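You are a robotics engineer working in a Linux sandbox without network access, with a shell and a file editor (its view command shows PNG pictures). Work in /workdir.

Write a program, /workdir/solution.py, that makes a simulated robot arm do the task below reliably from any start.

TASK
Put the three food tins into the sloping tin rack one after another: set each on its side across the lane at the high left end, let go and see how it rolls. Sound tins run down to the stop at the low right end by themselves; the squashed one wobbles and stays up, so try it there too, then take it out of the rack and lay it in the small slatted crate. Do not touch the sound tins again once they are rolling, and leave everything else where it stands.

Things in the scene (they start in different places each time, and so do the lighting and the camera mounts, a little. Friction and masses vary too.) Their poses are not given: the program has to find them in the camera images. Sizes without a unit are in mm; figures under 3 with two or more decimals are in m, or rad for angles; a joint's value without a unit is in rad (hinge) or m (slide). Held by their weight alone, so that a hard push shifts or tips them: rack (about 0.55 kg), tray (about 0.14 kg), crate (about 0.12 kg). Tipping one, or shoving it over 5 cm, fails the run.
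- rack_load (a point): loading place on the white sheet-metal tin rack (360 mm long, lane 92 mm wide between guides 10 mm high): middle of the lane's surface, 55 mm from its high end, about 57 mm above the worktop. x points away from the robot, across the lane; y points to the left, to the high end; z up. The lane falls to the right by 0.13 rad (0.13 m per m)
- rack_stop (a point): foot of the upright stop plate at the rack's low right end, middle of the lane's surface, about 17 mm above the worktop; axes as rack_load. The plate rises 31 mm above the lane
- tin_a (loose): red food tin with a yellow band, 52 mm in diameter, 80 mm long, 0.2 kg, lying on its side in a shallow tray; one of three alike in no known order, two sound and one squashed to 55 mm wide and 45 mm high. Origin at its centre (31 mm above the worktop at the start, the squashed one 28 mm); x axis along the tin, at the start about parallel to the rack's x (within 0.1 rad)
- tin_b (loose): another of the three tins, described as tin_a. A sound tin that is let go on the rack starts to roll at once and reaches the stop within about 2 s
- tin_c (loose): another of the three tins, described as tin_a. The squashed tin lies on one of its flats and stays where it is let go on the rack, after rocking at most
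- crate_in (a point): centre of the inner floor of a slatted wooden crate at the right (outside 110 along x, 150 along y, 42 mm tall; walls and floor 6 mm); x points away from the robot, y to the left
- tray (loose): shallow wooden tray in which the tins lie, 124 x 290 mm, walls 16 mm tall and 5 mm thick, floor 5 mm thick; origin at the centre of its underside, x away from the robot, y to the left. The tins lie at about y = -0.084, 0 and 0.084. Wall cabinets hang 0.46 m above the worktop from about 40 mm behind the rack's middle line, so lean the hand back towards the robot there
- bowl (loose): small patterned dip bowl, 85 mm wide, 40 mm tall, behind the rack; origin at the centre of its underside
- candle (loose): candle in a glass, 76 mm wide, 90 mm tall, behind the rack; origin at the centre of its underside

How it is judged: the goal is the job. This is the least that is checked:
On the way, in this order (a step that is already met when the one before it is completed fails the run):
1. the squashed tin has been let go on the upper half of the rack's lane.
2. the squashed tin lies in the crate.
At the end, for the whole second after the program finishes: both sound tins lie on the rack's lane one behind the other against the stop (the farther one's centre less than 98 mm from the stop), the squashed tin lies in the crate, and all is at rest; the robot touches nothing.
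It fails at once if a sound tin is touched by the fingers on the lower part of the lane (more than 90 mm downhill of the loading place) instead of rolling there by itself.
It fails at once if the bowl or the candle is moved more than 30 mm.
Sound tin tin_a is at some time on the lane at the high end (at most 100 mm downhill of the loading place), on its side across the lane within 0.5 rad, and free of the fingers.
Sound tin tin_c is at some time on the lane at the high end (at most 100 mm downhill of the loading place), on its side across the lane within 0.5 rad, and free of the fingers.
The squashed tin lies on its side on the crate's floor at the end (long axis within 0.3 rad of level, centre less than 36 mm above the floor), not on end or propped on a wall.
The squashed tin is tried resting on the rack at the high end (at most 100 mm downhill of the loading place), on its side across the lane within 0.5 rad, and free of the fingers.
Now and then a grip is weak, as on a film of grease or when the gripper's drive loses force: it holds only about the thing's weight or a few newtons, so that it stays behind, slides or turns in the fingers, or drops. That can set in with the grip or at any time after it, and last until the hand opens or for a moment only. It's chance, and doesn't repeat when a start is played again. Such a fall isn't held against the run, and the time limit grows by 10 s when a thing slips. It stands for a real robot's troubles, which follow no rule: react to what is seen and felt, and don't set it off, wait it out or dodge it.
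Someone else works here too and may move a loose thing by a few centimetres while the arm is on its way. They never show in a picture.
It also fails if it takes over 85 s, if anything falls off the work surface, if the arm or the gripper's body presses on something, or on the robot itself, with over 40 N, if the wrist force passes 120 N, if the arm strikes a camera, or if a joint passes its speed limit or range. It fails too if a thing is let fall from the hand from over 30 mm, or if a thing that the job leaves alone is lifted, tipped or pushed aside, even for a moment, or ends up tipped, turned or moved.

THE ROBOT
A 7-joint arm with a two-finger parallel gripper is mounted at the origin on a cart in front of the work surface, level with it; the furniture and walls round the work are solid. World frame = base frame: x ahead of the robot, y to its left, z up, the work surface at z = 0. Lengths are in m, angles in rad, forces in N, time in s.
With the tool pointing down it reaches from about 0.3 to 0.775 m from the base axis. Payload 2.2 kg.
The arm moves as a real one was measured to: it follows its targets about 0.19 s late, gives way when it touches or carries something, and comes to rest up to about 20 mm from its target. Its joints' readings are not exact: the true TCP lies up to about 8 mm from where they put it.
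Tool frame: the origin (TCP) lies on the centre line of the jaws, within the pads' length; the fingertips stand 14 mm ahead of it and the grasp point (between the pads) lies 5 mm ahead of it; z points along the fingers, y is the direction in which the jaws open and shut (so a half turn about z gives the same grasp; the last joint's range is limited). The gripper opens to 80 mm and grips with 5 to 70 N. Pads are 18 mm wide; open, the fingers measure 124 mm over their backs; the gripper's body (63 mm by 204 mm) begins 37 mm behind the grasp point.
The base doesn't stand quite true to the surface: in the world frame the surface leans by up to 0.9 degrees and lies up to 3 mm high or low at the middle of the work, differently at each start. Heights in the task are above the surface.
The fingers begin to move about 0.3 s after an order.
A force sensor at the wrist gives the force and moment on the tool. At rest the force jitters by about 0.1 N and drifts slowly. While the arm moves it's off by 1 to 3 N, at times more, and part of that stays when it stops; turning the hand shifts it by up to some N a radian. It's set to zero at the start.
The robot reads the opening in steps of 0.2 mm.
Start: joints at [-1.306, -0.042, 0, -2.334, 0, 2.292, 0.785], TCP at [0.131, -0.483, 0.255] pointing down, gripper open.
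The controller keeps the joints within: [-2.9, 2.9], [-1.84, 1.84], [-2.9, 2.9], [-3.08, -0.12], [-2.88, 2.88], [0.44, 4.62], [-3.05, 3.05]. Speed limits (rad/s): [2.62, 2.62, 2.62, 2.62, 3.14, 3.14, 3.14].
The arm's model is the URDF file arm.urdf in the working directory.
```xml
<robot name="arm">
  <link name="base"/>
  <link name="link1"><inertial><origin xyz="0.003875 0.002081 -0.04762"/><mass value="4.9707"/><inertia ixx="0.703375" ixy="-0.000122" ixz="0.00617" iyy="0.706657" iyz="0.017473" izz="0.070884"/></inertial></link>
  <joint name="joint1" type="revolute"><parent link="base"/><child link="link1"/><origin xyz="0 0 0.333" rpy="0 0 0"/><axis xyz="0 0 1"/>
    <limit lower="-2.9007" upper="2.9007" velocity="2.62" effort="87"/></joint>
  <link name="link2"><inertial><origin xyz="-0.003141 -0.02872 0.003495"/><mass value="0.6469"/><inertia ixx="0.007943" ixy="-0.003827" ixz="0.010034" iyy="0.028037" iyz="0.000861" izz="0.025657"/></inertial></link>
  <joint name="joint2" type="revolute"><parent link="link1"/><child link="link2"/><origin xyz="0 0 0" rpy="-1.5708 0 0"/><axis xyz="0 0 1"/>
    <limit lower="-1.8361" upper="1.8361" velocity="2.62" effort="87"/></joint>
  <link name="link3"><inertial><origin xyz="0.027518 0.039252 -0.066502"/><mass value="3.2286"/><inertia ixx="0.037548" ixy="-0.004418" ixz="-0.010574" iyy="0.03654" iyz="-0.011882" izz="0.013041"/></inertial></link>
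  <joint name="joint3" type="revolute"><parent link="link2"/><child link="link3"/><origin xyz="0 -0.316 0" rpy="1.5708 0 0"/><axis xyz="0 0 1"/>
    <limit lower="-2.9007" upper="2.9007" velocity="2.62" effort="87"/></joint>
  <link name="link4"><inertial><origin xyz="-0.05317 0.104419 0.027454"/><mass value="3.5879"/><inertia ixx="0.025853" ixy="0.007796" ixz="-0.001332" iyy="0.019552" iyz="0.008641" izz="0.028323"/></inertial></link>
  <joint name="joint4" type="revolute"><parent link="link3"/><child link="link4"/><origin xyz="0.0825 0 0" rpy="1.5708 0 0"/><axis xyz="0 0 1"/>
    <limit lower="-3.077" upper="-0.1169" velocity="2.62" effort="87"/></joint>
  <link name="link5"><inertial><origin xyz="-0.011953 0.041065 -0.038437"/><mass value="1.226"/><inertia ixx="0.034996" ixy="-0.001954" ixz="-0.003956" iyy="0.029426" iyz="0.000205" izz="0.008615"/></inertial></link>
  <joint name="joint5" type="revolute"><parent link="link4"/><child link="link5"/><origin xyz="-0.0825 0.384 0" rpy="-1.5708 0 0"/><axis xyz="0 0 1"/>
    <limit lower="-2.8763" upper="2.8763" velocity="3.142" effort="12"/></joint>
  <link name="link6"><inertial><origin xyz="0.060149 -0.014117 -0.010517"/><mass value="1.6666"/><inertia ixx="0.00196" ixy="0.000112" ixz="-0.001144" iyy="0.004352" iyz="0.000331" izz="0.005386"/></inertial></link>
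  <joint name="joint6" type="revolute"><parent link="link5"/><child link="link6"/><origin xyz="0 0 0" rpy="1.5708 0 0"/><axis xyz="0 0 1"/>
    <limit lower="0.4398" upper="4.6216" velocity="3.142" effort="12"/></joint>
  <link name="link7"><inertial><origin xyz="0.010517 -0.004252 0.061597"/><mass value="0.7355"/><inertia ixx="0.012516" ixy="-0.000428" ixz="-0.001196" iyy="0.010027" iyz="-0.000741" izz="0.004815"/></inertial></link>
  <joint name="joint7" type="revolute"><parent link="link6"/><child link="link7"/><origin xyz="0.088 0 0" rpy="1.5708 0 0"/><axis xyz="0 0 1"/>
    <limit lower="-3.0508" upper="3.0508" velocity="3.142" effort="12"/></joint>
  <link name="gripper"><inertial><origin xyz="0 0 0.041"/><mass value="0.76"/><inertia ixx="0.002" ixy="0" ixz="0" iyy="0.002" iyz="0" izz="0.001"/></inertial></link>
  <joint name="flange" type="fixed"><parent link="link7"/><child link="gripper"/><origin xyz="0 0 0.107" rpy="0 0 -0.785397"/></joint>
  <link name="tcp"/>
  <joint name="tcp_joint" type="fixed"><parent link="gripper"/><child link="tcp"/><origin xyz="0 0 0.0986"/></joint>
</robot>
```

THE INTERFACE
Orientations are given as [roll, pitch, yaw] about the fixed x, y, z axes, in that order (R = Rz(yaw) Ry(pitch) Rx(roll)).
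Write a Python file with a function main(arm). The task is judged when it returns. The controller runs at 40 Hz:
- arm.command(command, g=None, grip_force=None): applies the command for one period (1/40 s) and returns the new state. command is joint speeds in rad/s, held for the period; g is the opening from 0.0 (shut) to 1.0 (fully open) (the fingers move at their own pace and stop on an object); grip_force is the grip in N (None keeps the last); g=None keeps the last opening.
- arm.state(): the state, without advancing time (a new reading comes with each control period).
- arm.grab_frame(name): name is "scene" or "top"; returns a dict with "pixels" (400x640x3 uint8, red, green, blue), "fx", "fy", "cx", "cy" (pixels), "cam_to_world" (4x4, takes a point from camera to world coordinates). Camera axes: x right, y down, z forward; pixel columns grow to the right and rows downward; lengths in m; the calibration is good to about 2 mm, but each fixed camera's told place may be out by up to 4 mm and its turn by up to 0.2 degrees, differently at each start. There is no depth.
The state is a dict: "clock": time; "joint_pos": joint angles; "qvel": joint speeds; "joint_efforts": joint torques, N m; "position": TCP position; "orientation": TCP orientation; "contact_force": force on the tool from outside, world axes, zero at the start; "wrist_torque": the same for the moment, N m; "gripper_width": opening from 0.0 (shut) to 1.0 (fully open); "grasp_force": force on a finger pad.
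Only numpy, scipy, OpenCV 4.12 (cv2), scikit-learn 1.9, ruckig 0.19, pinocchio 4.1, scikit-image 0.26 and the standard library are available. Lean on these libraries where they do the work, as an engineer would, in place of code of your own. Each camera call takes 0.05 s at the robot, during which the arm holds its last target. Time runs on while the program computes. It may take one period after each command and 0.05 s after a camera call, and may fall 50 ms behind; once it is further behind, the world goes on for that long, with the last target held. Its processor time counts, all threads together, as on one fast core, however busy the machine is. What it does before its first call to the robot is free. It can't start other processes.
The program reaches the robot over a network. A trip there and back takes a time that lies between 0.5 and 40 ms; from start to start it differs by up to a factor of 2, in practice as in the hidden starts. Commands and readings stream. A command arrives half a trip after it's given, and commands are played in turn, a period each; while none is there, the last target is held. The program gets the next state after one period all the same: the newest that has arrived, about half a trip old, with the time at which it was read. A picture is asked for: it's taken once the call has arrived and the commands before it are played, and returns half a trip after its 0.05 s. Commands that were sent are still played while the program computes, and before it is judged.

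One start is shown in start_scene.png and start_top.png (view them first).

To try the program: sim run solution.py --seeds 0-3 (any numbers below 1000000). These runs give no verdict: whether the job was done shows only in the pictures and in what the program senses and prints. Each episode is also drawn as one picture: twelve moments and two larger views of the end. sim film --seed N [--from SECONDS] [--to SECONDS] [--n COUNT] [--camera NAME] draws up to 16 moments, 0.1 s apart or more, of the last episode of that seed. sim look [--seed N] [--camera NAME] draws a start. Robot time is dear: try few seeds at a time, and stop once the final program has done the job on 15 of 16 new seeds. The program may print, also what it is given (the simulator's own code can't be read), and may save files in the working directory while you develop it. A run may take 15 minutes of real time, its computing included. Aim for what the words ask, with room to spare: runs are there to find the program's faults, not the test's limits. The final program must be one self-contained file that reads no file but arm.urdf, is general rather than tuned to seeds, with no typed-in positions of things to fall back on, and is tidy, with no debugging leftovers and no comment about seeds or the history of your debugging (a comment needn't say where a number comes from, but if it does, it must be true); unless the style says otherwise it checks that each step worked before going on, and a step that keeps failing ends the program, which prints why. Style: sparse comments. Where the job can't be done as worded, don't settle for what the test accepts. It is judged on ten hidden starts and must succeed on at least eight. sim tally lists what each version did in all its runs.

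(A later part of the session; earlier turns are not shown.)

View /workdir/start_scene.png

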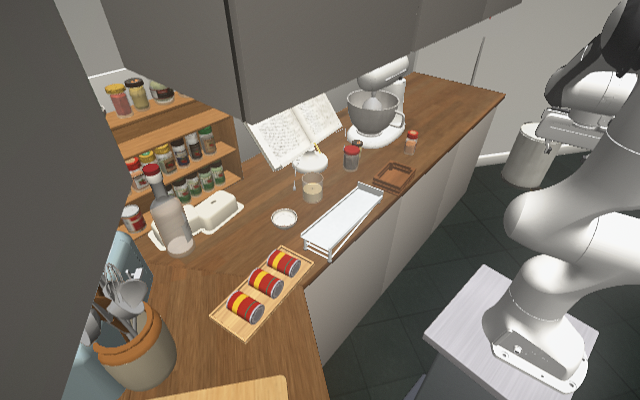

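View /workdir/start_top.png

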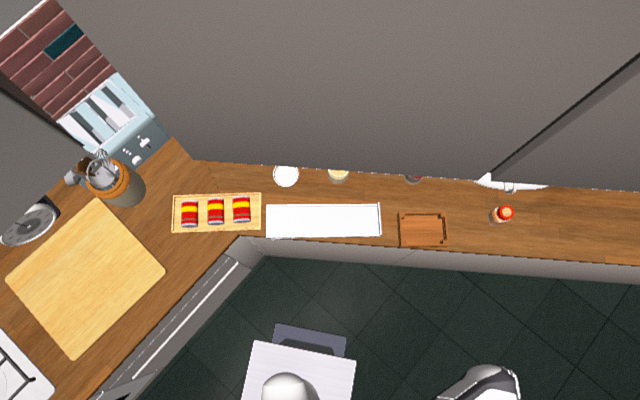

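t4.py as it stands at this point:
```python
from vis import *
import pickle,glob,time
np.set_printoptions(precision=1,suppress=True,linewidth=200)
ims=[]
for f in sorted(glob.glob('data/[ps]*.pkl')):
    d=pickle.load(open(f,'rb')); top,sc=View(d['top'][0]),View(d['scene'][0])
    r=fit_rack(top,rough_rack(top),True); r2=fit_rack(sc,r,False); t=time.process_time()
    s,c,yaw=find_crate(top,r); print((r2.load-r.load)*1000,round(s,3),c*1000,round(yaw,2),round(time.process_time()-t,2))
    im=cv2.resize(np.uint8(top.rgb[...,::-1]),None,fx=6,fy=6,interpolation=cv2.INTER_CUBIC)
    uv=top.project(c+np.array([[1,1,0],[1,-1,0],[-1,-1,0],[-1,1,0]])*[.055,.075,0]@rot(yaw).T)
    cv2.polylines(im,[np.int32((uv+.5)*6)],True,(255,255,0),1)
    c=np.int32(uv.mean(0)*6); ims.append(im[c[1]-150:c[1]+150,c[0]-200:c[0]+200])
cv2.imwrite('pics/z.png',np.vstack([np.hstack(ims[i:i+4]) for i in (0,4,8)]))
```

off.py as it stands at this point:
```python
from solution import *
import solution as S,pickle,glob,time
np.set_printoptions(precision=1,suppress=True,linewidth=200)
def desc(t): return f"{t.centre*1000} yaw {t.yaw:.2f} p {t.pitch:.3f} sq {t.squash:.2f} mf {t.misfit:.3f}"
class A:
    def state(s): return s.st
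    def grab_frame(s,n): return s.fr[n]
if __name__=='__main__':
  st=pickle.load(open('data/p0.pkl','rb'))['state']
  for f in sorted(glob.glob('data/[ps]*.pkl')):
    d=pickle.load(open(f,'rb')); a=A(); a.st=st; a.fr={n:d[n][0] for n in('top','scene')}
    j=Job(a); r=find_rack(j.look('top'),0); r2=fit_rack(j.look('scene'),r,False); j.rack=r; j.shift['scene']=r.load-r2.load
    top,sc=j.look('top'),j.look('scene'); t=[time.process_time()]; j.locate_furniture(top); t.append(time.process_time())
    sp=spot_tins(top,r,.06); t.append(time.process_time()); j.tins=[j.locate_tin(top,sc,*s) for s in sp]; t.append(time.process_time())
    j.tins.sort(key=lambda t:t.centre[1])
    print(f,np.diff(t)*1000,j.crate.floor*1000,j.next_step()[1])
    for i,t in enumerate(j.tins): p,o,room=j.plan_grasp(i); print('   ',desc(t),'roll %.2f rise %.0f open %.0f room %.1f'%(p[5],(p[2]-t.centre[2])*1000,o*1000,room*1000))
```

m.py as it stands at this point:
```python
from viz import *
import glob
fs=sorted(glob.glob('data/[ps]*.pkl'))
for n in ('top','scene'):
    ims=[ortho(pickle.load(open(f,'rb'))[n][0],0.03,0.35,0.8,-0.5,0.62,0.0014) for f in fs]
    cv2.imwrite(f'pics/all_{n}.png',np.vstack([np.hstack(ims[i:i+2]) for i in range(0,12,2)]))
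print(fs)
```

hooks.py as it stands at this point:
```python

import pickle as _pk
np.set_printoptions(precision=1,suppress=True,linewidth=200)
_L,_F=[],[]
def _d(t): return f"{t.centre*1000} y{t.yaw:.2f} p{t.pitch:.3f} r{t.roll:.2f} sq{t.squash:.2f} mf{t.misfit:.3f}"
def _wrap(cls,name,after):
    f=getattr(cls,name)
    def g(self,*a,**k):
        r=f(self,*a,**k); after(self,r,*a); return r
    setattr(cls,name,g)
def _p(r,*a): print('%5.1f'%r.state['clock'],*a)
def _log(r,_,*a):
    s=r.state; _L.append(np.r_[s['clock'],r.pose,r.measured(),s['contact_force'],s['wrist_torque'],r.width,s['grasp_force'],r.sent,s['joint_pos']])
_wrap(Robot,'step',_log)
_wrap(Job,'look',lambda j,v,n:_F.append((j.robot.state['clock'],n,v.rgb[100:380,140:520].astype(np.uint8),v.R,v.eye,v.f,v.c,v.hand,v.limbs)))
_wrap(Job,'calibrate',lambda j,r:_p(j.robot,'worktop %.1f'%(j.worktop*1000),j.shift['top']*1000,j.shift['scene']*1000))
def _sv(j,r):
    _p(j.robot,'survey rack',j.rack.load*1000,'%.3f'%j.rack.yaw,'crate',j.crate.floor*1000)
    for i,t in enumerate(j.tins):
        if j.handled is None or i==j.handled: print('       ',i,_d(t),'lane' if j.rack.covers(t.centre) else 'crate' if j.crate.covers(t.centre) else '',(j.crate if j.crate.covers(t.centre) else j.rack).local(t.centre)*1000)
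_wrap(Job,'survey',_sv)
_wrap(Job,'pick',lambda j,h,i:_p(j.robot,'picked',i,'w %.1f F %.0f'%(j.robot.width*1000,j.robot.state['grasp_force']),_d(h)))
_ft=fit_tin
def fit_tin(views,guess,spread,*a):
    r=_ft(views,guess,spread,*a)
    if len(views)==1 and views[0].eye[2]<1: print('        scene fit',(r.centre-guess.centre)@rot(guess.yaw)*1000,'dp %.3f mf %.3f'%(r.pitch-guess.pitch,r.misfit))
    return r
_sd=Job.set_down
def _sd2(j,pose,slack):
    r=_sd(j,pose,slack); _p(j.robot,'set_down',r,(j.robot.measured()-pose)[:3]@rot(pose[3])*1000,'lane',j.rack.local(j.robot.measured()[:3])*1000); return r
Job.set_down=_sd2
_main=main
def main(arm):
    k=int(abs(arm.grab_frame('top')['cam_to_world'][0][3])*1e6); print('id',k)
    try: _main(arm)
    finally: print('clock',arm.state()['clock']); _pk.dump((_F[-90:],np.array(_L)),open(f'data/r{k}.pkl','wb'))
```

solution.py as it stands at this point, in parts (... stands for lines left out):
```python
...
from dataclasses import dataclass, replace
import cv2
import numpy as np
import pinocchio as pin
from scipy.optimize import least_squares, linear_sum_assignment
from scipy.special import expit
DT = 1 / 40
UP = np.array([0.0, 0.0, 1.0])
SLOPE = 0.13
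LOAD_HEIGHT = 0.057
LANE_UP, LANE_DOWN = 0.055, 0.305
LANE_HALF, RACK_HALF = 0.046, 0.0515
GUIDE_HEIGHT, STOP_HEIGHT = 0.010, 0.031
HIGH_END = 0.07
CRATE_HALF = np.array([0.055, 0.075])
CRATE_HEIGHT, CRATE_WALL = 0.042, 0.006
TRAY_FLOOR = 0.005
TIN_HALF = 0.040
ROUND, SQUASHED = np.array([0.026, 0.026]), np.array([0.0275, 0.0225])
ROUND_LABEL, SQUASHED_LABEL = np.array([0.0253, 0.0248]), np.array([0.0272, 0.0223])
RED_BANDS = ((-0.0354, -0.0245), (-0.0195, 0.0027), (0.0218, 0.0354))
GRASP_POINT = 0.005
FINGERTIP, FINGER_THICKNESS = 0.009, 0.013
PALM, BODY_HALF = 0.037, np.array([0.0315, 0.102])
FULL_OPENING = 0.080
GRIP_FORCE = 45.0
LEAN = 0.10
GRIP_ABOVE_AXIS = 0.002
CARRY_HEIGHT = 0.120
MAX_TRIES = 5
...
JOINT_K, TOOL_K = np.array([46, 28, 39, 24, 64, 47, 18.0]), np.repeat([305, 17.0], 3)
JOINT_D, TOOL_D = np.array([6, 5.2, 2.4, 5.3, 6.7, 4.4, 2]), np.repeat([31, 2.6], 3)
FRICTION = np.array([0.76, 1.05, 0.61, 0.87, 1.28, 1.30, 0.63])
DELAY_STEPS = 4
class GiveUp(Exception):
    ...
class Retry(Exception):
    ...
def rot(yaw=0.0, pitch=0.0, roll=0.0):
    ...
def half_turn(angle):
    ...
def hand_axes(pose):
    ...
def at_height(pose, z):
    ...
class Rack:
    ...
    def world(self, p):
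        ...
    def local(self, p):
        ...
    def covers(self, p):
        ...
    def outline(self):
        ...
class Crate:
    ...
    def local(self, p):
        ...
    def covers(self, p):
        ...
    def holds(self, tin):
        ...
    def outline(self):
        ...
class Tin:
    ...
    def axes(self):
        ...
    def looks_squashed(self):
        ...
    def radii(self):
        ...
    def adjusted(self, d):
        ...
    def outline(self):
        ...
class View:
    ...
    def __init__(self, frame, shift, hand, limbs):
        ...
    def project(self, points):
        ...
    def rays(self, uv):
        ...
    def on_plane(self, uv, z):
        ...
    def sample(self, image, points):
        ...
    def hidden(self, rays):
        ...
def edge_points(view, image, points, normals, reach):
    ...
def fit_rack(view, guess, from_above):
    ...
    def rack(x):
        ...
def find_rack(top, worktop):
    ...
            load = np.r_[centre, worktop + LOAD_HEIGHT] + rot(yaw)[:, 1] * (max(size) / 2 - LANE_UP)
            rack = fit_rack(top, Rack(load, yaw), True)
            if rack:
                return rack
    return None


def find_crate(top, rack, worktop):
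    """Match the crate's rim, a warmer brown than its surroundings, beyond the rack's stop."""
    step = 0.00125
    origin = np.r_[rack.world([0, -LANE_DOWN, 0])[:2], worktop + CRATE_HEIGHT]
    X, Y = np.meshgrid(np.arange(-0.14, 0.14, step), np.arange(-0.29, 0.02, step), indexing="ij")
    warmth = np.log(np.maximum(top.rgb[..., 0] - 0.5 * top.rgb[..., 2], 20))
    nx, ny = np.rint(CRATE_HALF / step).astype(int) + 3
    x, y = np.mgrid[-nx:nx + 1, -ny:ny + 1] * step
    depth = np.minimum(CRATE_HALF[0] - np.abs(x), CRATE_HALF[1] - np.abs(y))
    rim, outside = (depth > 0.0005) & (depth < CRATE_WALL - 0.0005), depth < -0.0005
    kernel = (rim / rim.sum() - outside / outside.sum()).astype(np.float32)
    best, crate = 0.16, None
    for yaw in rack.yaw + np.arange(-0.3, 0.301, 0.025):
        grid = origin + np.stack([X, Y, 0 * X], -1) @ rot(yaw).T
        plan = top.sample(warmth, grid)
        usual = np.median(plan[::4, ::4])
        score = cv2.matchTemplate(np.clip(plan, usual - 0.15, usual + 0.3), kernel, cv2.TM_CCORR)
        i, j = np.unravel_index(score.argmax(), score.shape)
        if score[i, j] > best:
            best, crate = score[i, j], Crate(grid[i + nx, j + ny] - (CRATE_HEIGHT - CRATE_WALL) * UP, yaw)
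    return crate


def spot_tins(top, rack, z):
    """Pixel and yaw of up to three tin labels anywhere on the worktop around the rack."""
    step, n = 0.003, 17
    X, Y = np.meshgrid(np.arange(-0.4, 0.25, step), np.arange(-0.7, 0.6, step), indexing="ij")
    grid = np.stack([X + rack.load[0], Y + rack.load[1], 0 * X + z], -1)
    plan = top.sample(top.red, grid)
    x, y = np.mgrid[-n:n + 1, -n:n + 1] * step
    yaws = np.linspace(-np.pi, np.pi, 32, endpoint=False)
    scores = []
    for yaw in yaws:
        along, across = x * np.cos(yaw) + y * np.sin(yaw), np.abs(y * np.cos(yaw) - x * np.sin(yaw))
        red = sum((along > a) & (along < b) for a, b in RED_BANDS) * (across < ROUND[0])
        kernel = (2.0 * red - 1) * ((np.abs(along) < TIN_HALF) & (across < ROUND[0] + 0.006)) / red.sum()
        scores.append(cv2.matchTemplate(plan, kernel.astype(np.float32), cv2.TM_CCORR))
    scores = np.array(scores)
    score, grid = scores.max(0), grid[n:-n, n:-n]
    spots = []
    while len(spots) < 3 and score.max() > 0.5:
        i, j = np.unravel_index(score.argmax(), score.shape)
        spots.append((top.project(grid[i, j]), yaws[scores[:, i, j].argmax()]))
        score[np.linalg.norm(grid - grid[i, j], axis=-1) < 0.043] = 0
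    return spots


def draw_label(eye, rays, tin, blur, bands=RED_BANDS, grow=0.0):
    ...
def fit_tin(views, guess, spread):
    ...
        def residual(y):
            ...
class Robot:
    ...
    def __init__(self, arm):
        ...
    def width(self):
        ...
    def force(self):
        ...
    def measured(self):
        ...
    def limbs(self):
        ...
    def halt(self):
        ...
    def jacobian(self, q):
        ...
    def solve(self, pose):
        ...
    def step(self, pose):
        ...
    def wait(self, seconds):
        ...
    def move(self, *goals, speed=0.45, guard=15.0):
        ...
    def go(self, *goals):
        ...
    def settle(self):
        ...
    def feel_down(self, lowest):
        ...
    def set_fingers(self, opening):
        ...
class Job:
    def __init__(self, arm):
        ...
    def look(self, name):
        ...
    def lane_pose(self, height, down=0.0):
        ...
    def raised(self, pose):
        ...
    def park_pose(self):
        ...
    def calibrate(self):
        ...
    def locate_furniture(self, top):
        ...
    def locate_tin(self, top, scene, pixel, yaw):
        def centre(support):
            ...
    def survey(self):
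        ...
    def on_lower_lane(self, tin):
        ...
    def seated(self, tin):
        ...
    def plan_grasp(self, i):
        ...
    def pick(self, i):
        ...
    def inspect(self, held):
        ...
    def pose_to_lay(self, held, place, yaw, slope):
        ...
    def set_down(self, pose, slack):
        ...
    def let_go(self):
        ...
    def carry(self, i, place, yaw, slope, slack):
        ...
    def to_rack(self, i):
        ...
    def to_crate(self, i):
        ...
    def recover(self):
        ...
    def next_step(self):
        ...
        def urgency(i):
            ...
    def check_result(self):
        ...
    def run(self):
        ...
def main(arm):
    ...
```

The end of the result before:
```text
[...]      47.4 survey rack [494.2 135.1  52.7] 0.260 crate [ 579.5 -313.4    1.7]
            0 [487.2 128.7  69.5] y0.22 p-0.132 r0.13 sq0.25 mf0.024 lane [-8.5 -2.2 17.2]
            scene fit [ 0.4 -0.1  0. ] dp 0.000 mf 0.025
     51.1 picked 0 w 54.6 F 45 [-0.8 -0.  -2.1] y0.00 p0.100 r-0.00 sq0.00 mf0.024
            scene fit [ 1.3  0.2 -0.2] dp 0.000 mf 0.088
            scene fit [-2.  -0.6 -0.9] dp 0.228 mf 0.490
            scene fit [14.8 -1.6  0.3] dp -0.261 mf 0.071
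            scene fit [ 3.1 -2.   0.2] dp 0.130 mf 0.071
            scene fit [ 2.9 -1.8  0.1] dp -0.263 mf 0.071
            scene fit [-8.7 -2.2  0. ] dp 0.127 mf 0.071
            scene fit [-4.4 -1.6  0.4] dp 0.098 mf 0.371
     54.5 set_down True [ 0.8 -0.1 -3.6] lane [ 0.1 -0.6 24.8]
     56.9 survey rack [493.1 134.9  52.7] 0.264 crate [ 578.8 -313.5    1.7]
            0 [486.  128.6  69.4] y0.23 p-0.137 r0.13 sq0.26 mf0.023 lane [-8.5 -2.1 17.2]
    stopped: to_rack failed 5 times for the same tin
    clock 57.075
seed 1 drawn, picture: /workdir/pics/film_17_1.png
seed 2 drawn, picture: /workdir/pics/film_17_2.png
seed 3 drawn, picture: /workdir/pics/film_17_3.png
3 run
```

```bash
cd /workdir; cat > fr.py <<'E'
import pickle,sys,cv2,numpy as np
F,L=pickle.load(open(f'data/r{sys.argv[1]}.pkl','rb'))
t0,t1=float(sys.argv[2]),float(sys.argv[3]); ims=[]
for f in F:
    if t0<=f[0]<=t1:
        im=f[2][...,::-1]; im=im[60:180,30:330] if f[1]=='top' else im[50:230,40:280]
        im=cv2.resize(im,None,fx=600/im.shape[1],fy=600/im.shape[1],interpolation=cv2.INTER_CUBIC); im=np.pad(im,((0,450-len(im)),(0,0),(0,0)))
        cv2.putText(im,'%.1f'%f[0],(5,20),0,.7,(255,255,0),2); ims.append(im)
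ims=ims[:12]
while len(ims)%3: ims.append(ims[0]*0)
cv2.imwrite('pics/z.png',np.vstack([np.hstack(ims[i:i+3]) for i in range(0,len(ims),3)]))
E
python3 fr.py 283923 0 21; sim film --seed 3 --from 14.5 --to 17.5 --n 12
```

View /workdir/pics/z.png

View /workdir/pics/film_17_3.png

```text
picture: /workdir/pics/part_1_3.png
```

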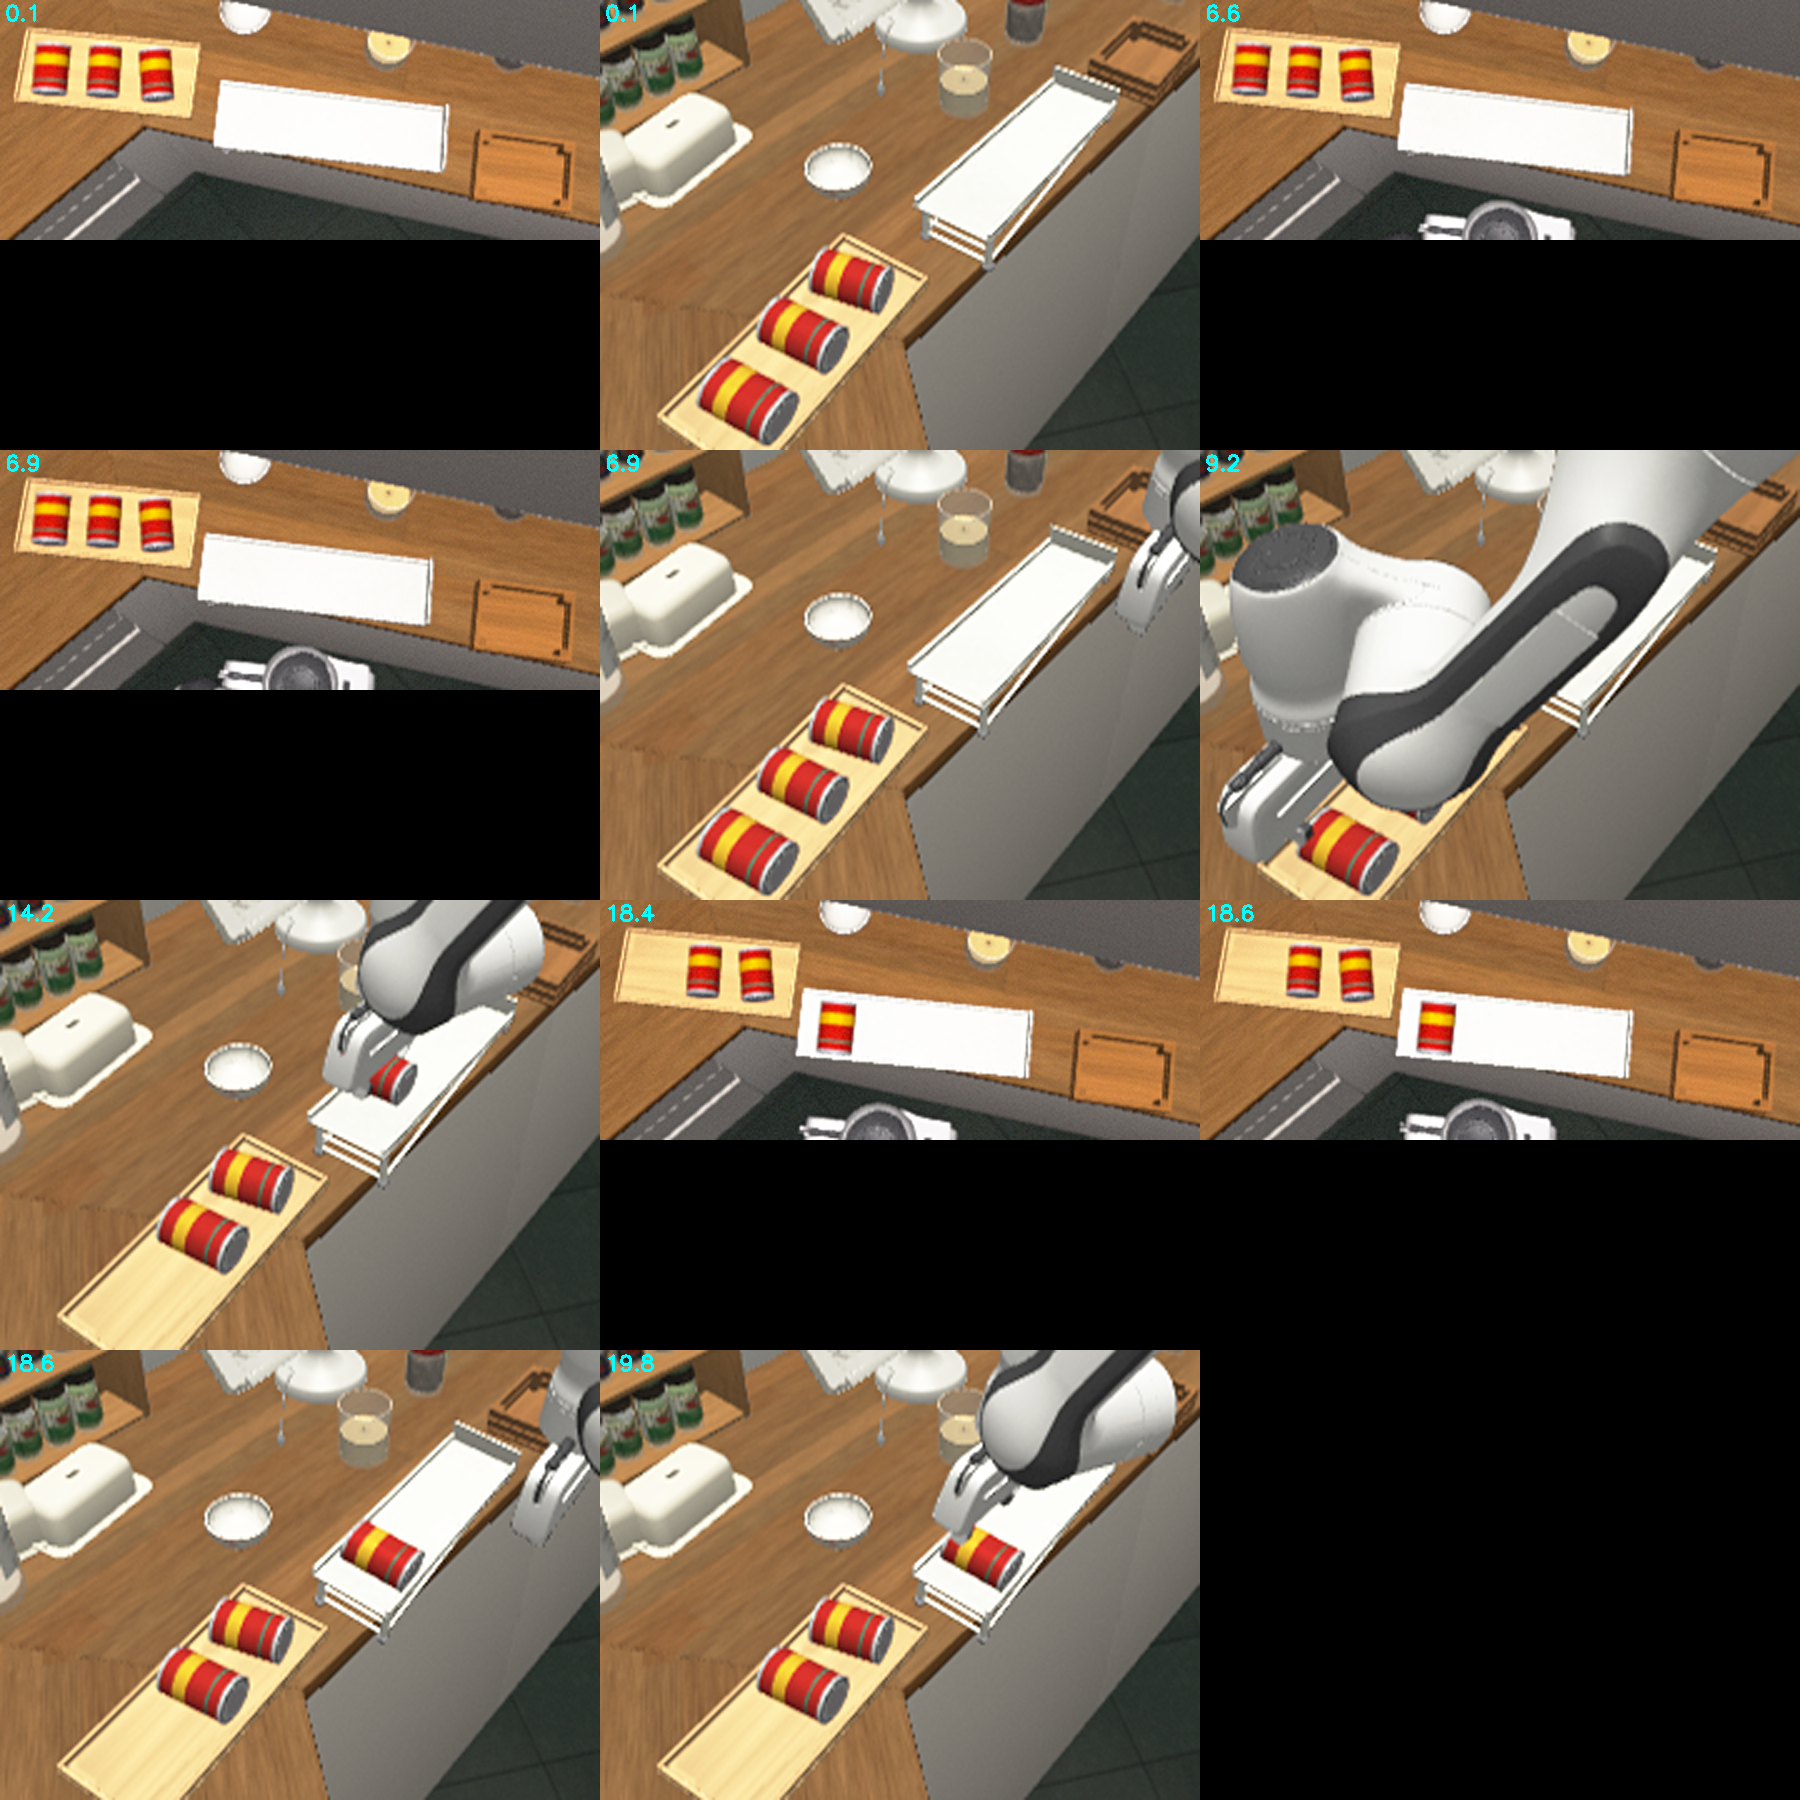

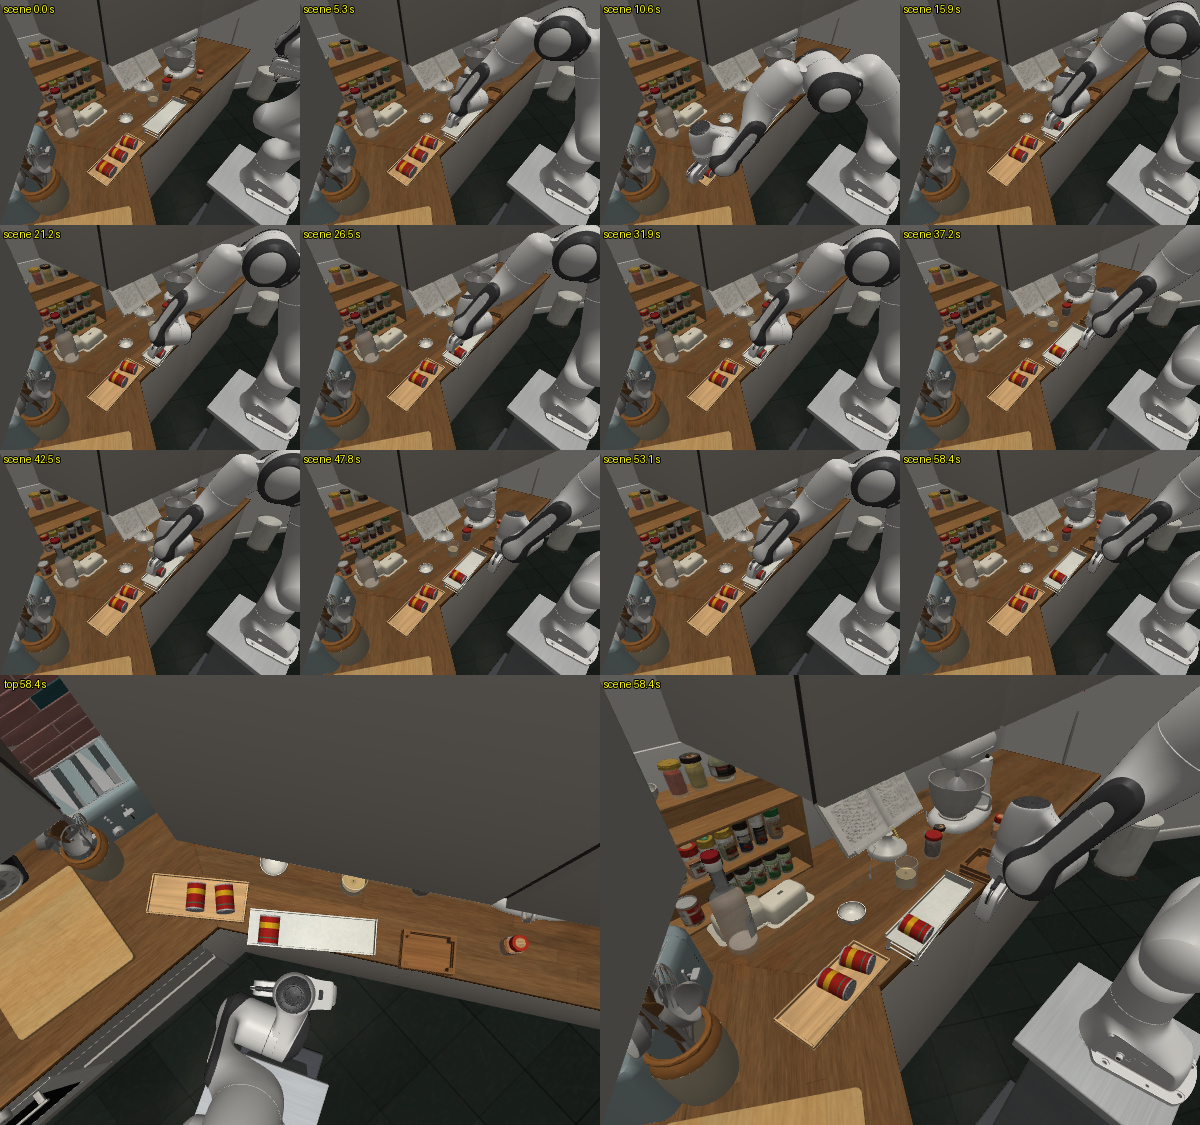

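```bash
cd /workdir; cat > t5.py <<'E'
from off import *
import solution
src=open('solution.py').read(); a=src.index('def find_crate'); b=src.index('def spot_tins')
exec(src[a:b].replace('best, crate = 0.16','best, crate = 0').replace('return crate','return crate,best'))
st=pickle.load(open('data/p0.pkl','rb'))['state']
for f in sorted(glob.glob('data/[ps]*.pkl')):
    d=pickle.load(open(f,'rb')); a=A(); a.st=st; a.fr={n:d[n][0] for n in('top','scene')}
    j=Job(a); r=find_rack(j.look('top'),0); r2=fit_rack(j.look('scene'),r,False); j.rack=r; j.shift['scene']=r.load-r2.load
    c,s=find_crate(j.look('top'),r,0); c2,s2=find_crate(j.look('scene'),r,0); print(round(s,2),round(s2,2),(c2.floor-c.floor)*1000,round(c2.yaw-c.yaw,2))
for k in (283923,284993):
    F,L=pickle.load(open(f'data/r{k}.pkl','rb'))
    for t in (1.4,1.8,2.3,2.7,3.2): print(t,L[np.searchsorted(L[:,0],t),7:10]*1000)
F,L=pickle.load(open(f'data/r320660.pkl','rb'))
for r in L[(L[:,0]>6.5)&(L[:,0]<18.6)][::6]: print('%5.2f'%r[0],r[1:4]*1000,'err',(r[7:13]-r[1:7])*1000,'F',r[13:16],'%.1f %.0f'%(r[19]*1000,r[20]))
E
python3 t5.py; sim film --seed 0 --from 32 --to 37 --n 6
```

```text
0.28 0.22 [0.1 5.2 0. ] 0.0
0.26 0.25 [-1.8  7.3  0. ] 0.0
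0.27 0.19 [ 2.7 -0.8  0. ] 0.0
0.27 0.21 [0.3 4.8 0. ] -0.03
0.26 0.18 [0. 0. 0.] 0.0
0.26 0.23 [-2.  11.1  0. ] 0.0
0.27 0.21 [0. 0. 0.] 0.0
0.28 0.23 [0.9 1.5 0. ] 0.0
0.29 0.24 [-4.4  6.6  0. ] 0.0
0.25 0.22 [-1.   1.7  0. ] 0.03
0.27 0.2 [-1.   4.7  0. ] -0.02
0.26 0.2 [ 2.7 -0.7  0. ] 0.0
1.4 [ 257.6 -230.2  221.2]
1.8 [328.9 -91.8 209. ]
2.3 [376.4  -8.8 197. ]
2.7 [464.2  67.1 153.9]
3.2 [519.2 112.7 104.9]
1.4 [ 253.2 -233.5  222. ]
1.8 [324.7 -90.7 210.4]
2.3 [373.4  -0.9 198.6]
2.7 [453.6  65.7 162.1]
3.2 [526.8 121.7 110.8]
 6.51 [375.6  23.7 163.9] err [-3.3 -0.6  0.7 -0.6 -1.6 -0.9] F [0.4 1.6 0.3] 80.1 0
 6.88 [375.6  23.7 163.9] err [-0.5  0.2 -0.8 -1.1 -0.6 -0.1] F [0.3 1.8 0.2] 80.1 0
 7.03 [376.4  26.3 163.7] err [-0.6 -2.1  0.8 -0.7  3.  -0.7] F [0.1 1.3 0.4] 80.1 0
 7.17 [380.1  38.6 162.9] err [-3.9 -8.3  0.   3.8 -2.  -0.1] F [-0.5  0.9 -0.1] 79.2 0
 7.33 [387.8  64.3 161.1] err [ -6.8 -14.   -0.1   3.6  -5.4   0.2] F [-0.7 -0.1  0.2] 70.5 0
 7.47 [399.7 104.  158.3] err [ -7.4 -17.9   1.6   2.8  -1.7  -0.2] F [0.1 0.7 1.4] 69.6 0
 7.62 [415.1 155.3 154.7] err [ -7.4 -20.7   3.1   0.9   3.6   0.2] F [-1.1  0.8  0.1] 69.6 0
 7.78 [432.7 214.1 150.6] err [ -7.  -21.8   3.7  -1.3   6.4   1.2] F [-0.   0.6  1. ] 69.6 0
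 7.92 [451.  275.1 146.3] err [ -7.4 -20.9   2.9  -2.9   4.2   1.5] F [-0.1  1.   1. ] 69.6 0
 8.07 [468.3 332.6 142.2] err [ -7.3 -17.9   1.8  -2.5   2.5   1.8] F [-1.   2.7  0.5] 69.6 0
 8.22 [482.9 381.6 138.8] err [ -6.4 -13.1   0.8  -1.    1.1   1.7] F [-0.   2.8 -0.3] 69.6 0
 8.38 [493.9 418.2 136.2] err [-4.6 -7.6 -0.1  0.   0.1  1.1] F [0.4 2.6 1.1] 69.6 0
 8.53 [500.7 440.7 134.7] err [-2.1 -2.3 -0.7 -0.1  0.2  0.6] F [ 0.1  2.6 -0.3] 69.6 0
 8.68 [503.5 450.3 134. ] err [ 0.3  1.5 -0.9  0.1  0.6  0.1] F [ 0.2  2.3 -0.4] 69.6 0
 8.82 [504.  451.7 133.9] err [ 1.4  2.7 -0.4  0.2  1.6  0.4] F [0.5 2.  0.2] 69.6 0
 9.03 [504.  451.7 128.2] err [ 0.7 -0.6  5.2 -1.2 -1.5 -1.3] F [0.6 1.3 1.2] 69.6 0
 9.18 [504.  451.7 105.3] err [-1.6 -0.9 13.2  2.2 -6.6 -3.7] F [-0.   2.1  1.8] 69.6 0
 9.33 [504.  451.7  79.3] err [-1.9 -0.1  7.2  2.4 -2.5 -0.6] F [-0.1  1.4 -0.4] 69.6 0
 9.48 [504.  451.7  69. ] err [-0.9  0.9 -4.6  1.4  1.4  1.4] F [-0.   1.9 -2. ] 69.6 0
 9.63 [504.  451.7  68.3] err [ 1.7  1.9 -1.  -0.5  6.1  3.3] F [-0.1  1.8  0.3] 69.6 0
 9.78 [504.  451.7  63.1] err [ 2.1  0.8  7.3 -2.1  3.4  1.1] F [0.6 2.  1.8] 69.6 0
 9.93 [504.  451.7  52.5] err [-0.9 -0.7  5.6  1.1 -4.4 -2.6] F [0.2 1.9 0.3] 69.6 0
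10.08 [504.  451.7  41.4] err [-1.9 -0.8 -0.1  1.6 -3.9 -1.1] F [ 0.7  1.6 -0.4] 69.6 0
10.23 [504.  451.7  34.9] err [-0.6  0.2 -2.7  0.7 -1.5  0.1] F [ 0.2  1.7 -0.1] 69.6 0
10.38 [504.  451.7  33.8] err [ 0.8  1.1 -1.1  0.2  1.5  1.2] F [ 0.2  1.7 -0.1] 69.6 0
10.53 [504.  451.7  33.8] err [1.6 1.8 2.4 0.  4.3 2.3] F [0.4 1.7 0.3] 69.6 0
10.68 [504.  451.7  33.8] err [0.3 0.6 1.1 0.1 0.8 0.5] F [-0.   1.5  0.4] 69.6 0
10.83 [504.  451.7  33.8] err [-1.4 -1.  -2.   0.5 -4.5 -2.1] F [-0.   1.9 -0.3] 69.6 0
10.98 [504.  451.7  33.8] err [-0.6 -0.2 -1.3  0.3 -1.4 -0.4] F [0.3 1.7 0.3] 69.6 0
11.13 [504.  451.7  33.8] err [0.5 0.8 0.2 0.2 1.6 1.1] F [0.1 1.8 0. ] 61.2 0
11.28 [504.  451.7  33.8] err [0.6 0.8 0.7 0.1 2.1 1.4] F [0.3 1.7 0. ] 54.6 45
11.43 [504.  451.7  39.3] err [ 0.6  0.8 -4.5  0.1  2.1  1.3] F [-0.1  1.6 -3. ] 54.6 45
11.58 [504.  451.7  63.6] err [  1.1   0.8 -17.6  -1.2   3.4   0.8] F [-0.4  1.9 -4.1] 54.6 45
11.73 [504.  451.7  97. ] err [  2.    0.4 -18.   -2.3   0.8  -0.8] F [ 0.5  1.2 -2.3] 54.6 45
11.88 [504.2 447.8 119.6] err [ 0.5  2.7 -5.4 -1.7 -4.8 -4.2] F [-0.2  2.9  0.6] 54.6 45
12.03 [505.3 427.8 123.9] err [ -2.1  11.    1.8  -2.5 -10.1 -10.1] F [ 0.3  3.5 -0.3] 54.6 45
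12.18 [507.4 387.7 123.9] err [ -1.4  18.   -5.   -2.6  -7.7 -12.9] F [-0.2  3.9 -2. ] 54.6 45
12.33 [510.4 331.8 123.9] err [  0.8  19.9  -6.9  -4.2  -5.8 -14.5] F [ 1.3  1.9 -2.8] 54.6 45
12.48 [513.7 269.8 123.9] err [  0.4  17.6  -3.4  -4.2  -4.7 -13.6] F [-0.3  1.8 -1.6] 54.6 45
12.63 [516.8 213.1 123.9] err [-3.1 13.6 -1.3 -0.2 -4.1 -9.7] F [ 0.2  0.4 -1.1] 54.6 45
12.78 [519.  171.8 123.9] err [-5.5  8.3 -1.7  4.5 -4.5 -4.7] F [-0.4 -0.3 -1.6] 54.6 45
12.93 [520.1 150.6 123.9] err [-4.   2.1 -1.9  6.  -2.  -1.6] F [ 1.   0.3 -1.5] 54.6 45
13.08 [520.4 146.  123.9] err [-2.7 -1.6 -2.   5.6 -3.1  0.2] F [ 0.4  0.9 -2. ] 54.6 45
13.23 [520.4 146.  123.9] err [-3.3  0.8 -2.4  7.4 -5.5  0.5] F [ 0.5  1.8 -2. ] 54.6 45
13.38 [520.4 146.  123.9] err [-3.2  1.3 -2.5  6.  -5.8  0.3] F [ 0.2  1.9 -2.1] 54.6 45
13.53 [520.4 146.  123.9] err [-2.3 -0.2 -1.9  3.  -4.5  0.2] F [ 0.2  1.6 -2.1] 54.6 45
13.68 [520.4 146.  123.9] err [-1.3 -0.5 -1.2  2.1 -2.7  0.2] F [ 0.2  1.8 -2.1] 54.6 45
13.83 [520.4 146.  123.9] err [-0.8 -0.3 -0.8  2.  -1.7 -0. ] F [ 0.3  1.6 -2.2] 54.6 45
14.03 [519.4 147.8 123.9] err [ 0.1 -1.6 -0.6  2.  -2.9 10.1] F [ 0.7  0.9 -2.3] 54.6 45
14.18 [518.8 148.9 123.9] err [-1.4  0.8 -0.4  1.8 -1.7 -2. ] F [ 0.5  2.1 -1.6] 54.6 45
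14.33 [518.8 148.9 117.3] err [-1.7  0.9  4.9 -3.  -3.1 -1.9] F [ 0.   1.7 -0.6] 54.6 45
14.48 [518.8 148.9 104.4] err [-1.3 -0.9  5.4 -2.5 -4.4  1.2] F [-0.2  2.  -2.3] 54.6 45
14.63 [518.8 148.9 101. ] err [ 0.1 -1.5 -3.2 -1.8  0.6 -1.5] F [ 0.3  1.5 -3.3] 54.6 45
14.78 [518.8 148.9 101. ] err [ 1.4  0.2 -1.3  0.6  4.8 -1.5] F [ 0.5  1.4 -2.2] 54.6 45
14.93 [518.8 148.9 101. ] err [1.6 1.  2.5 0.6 5.7 0.3] F [ 0.1  1.7 -1.8] 54.6 45
15.08 [518.8 148.9 101. ] err [ 0.6  0.3  1.5 -0.3  2.1  0.7] F [ 0.5  1.4 -1.7] 54.6 45
15.23 [518.8 148.9  99.9] err [-1.4 -0.3 -0.7 -0.3 -4.6  0.4] F [-0.1  1.7 -2.1] 54.6 45
15.38 [518.8 148.9  96.9] err [-1.1 -0.6 -1.  -1.3 -5.4 -0.8] F [ 0.4  1.3 -2.1] 54.6 45
15.53 [518.8 148.9  93.9] err [ 0.1 -0.4  0.  -1.5 -2.1 -0.7] F [ 0.2  1.7 -2. ] 54.6 45
15.68 [518.8 148.9  90.9] err [ 0.1 -0.1  1.2 -0.9 -1.   0.2] F [ 0.1  1.7 -2.2] 54.6 45
15.83 [518.8 148.9  87.9] err [-0.2  0.1  1.6 -0.4 -0.5  0.2] F [ 0.2  1.5 -2. ] 54.6 45
15.98 [518.8 148.9  84.9] err [-0.2 -0.   1.1 -0.3 -0.3 -0.2] F [ 0.2  1.5 -1.9] 54.6 45
16.13 [518.8 148.9  81.9] err [ 1.2  0.1  3.5 -0.5  3.5  0.3] F [-0.3  1.   1.3] 54.6 45
16.28 [520.  149.   85.4] err [ 0.4  0.   0.1 -0.1  1.3  0.7] F [ 0.1  1.4 -0.9] 54.6 45
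16.43 [520.  149.   85.4] err [0.6 0.1 0.5 0.8 2.  0.3] F [ 0.1  1.6 -2. ] 54.6 45
16.58 [520.  149.   85.4] err [0.6 0.1 0.5 1.1 2.1 0.1] F [0.1 1.6 0.2] 65.1 0
16.73 [519.9 148.8  86.3] err [ 0.7  0.2 -0.3  1.2  2.2  0.1] F [0.2 1.6 0.3] 68.5 0
16.88 [518.9 147.  100.2] err [ 3.4  2.  -7.8  0.  10.2 -0.8] F [ 0.4  1.7 -1.1] 68.5 0
17.03 [517.3 144.1 121.5] err [ 3.9  2.3 -5.9 -0.5 10.2 -0.9] F [0.6 1.8 0.3] 68.7 0
17.18 [516.6 142.9 129.8] err [ 0.6 -0.3  5.5 -1.4  2.1  0.5] F [0.4 1.7 1.5] 68.7 0
17.33 [516.3 142.7 129.9] err [-1.4 -0.7  4.  -1.9 -2.5  1.1] F [ 0.   1.3 -0.3] 68.7 0
17.48 [507.2 135.  132.1] err [ 6.1  5.6 -2.9 -0.9 -0.4  4.7] F [ 1.8  2.5 -0.7] 68.7 0
17.63 [481.7 113.4 138.3] err [16.1 12.9 -4.9 -0.5  3.3 11.3] F [ 1.3  2.5 -0.4] 68.7 0
17.78 [444.8  82.1 147.3] err [18.2 13.4 -3.7 -1.   3.1 13.8] F [0.9 1.9 0. ] 68.7 0
17.93 [408.4  51.3 156.1] err [12.1  8.2 -2.4 -3.   2.1  9.5] F [0.4 2.1 0.2] 68.7 0
18.08 [384.1  30.8 161.9] err [ 3.4  2.2 -0.2 -2.9  4.4  0.6] F [-0.4  0.9  0.3] 68.7 0
18.23 [376.2  24.1 163.9] err [-3.7 -1.5  2.4  0.1  3.4 -3.6] F [-1.   1.   0.6] 68.7 0
18.43 [376.   23.9 163.9] err [-2.2 -0.3  0.6 -0.1 -1.5 -0.6] F [0.3 1.7 0.2] 68.7 0
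picture: /workdir/pics/part_2_0.png
```

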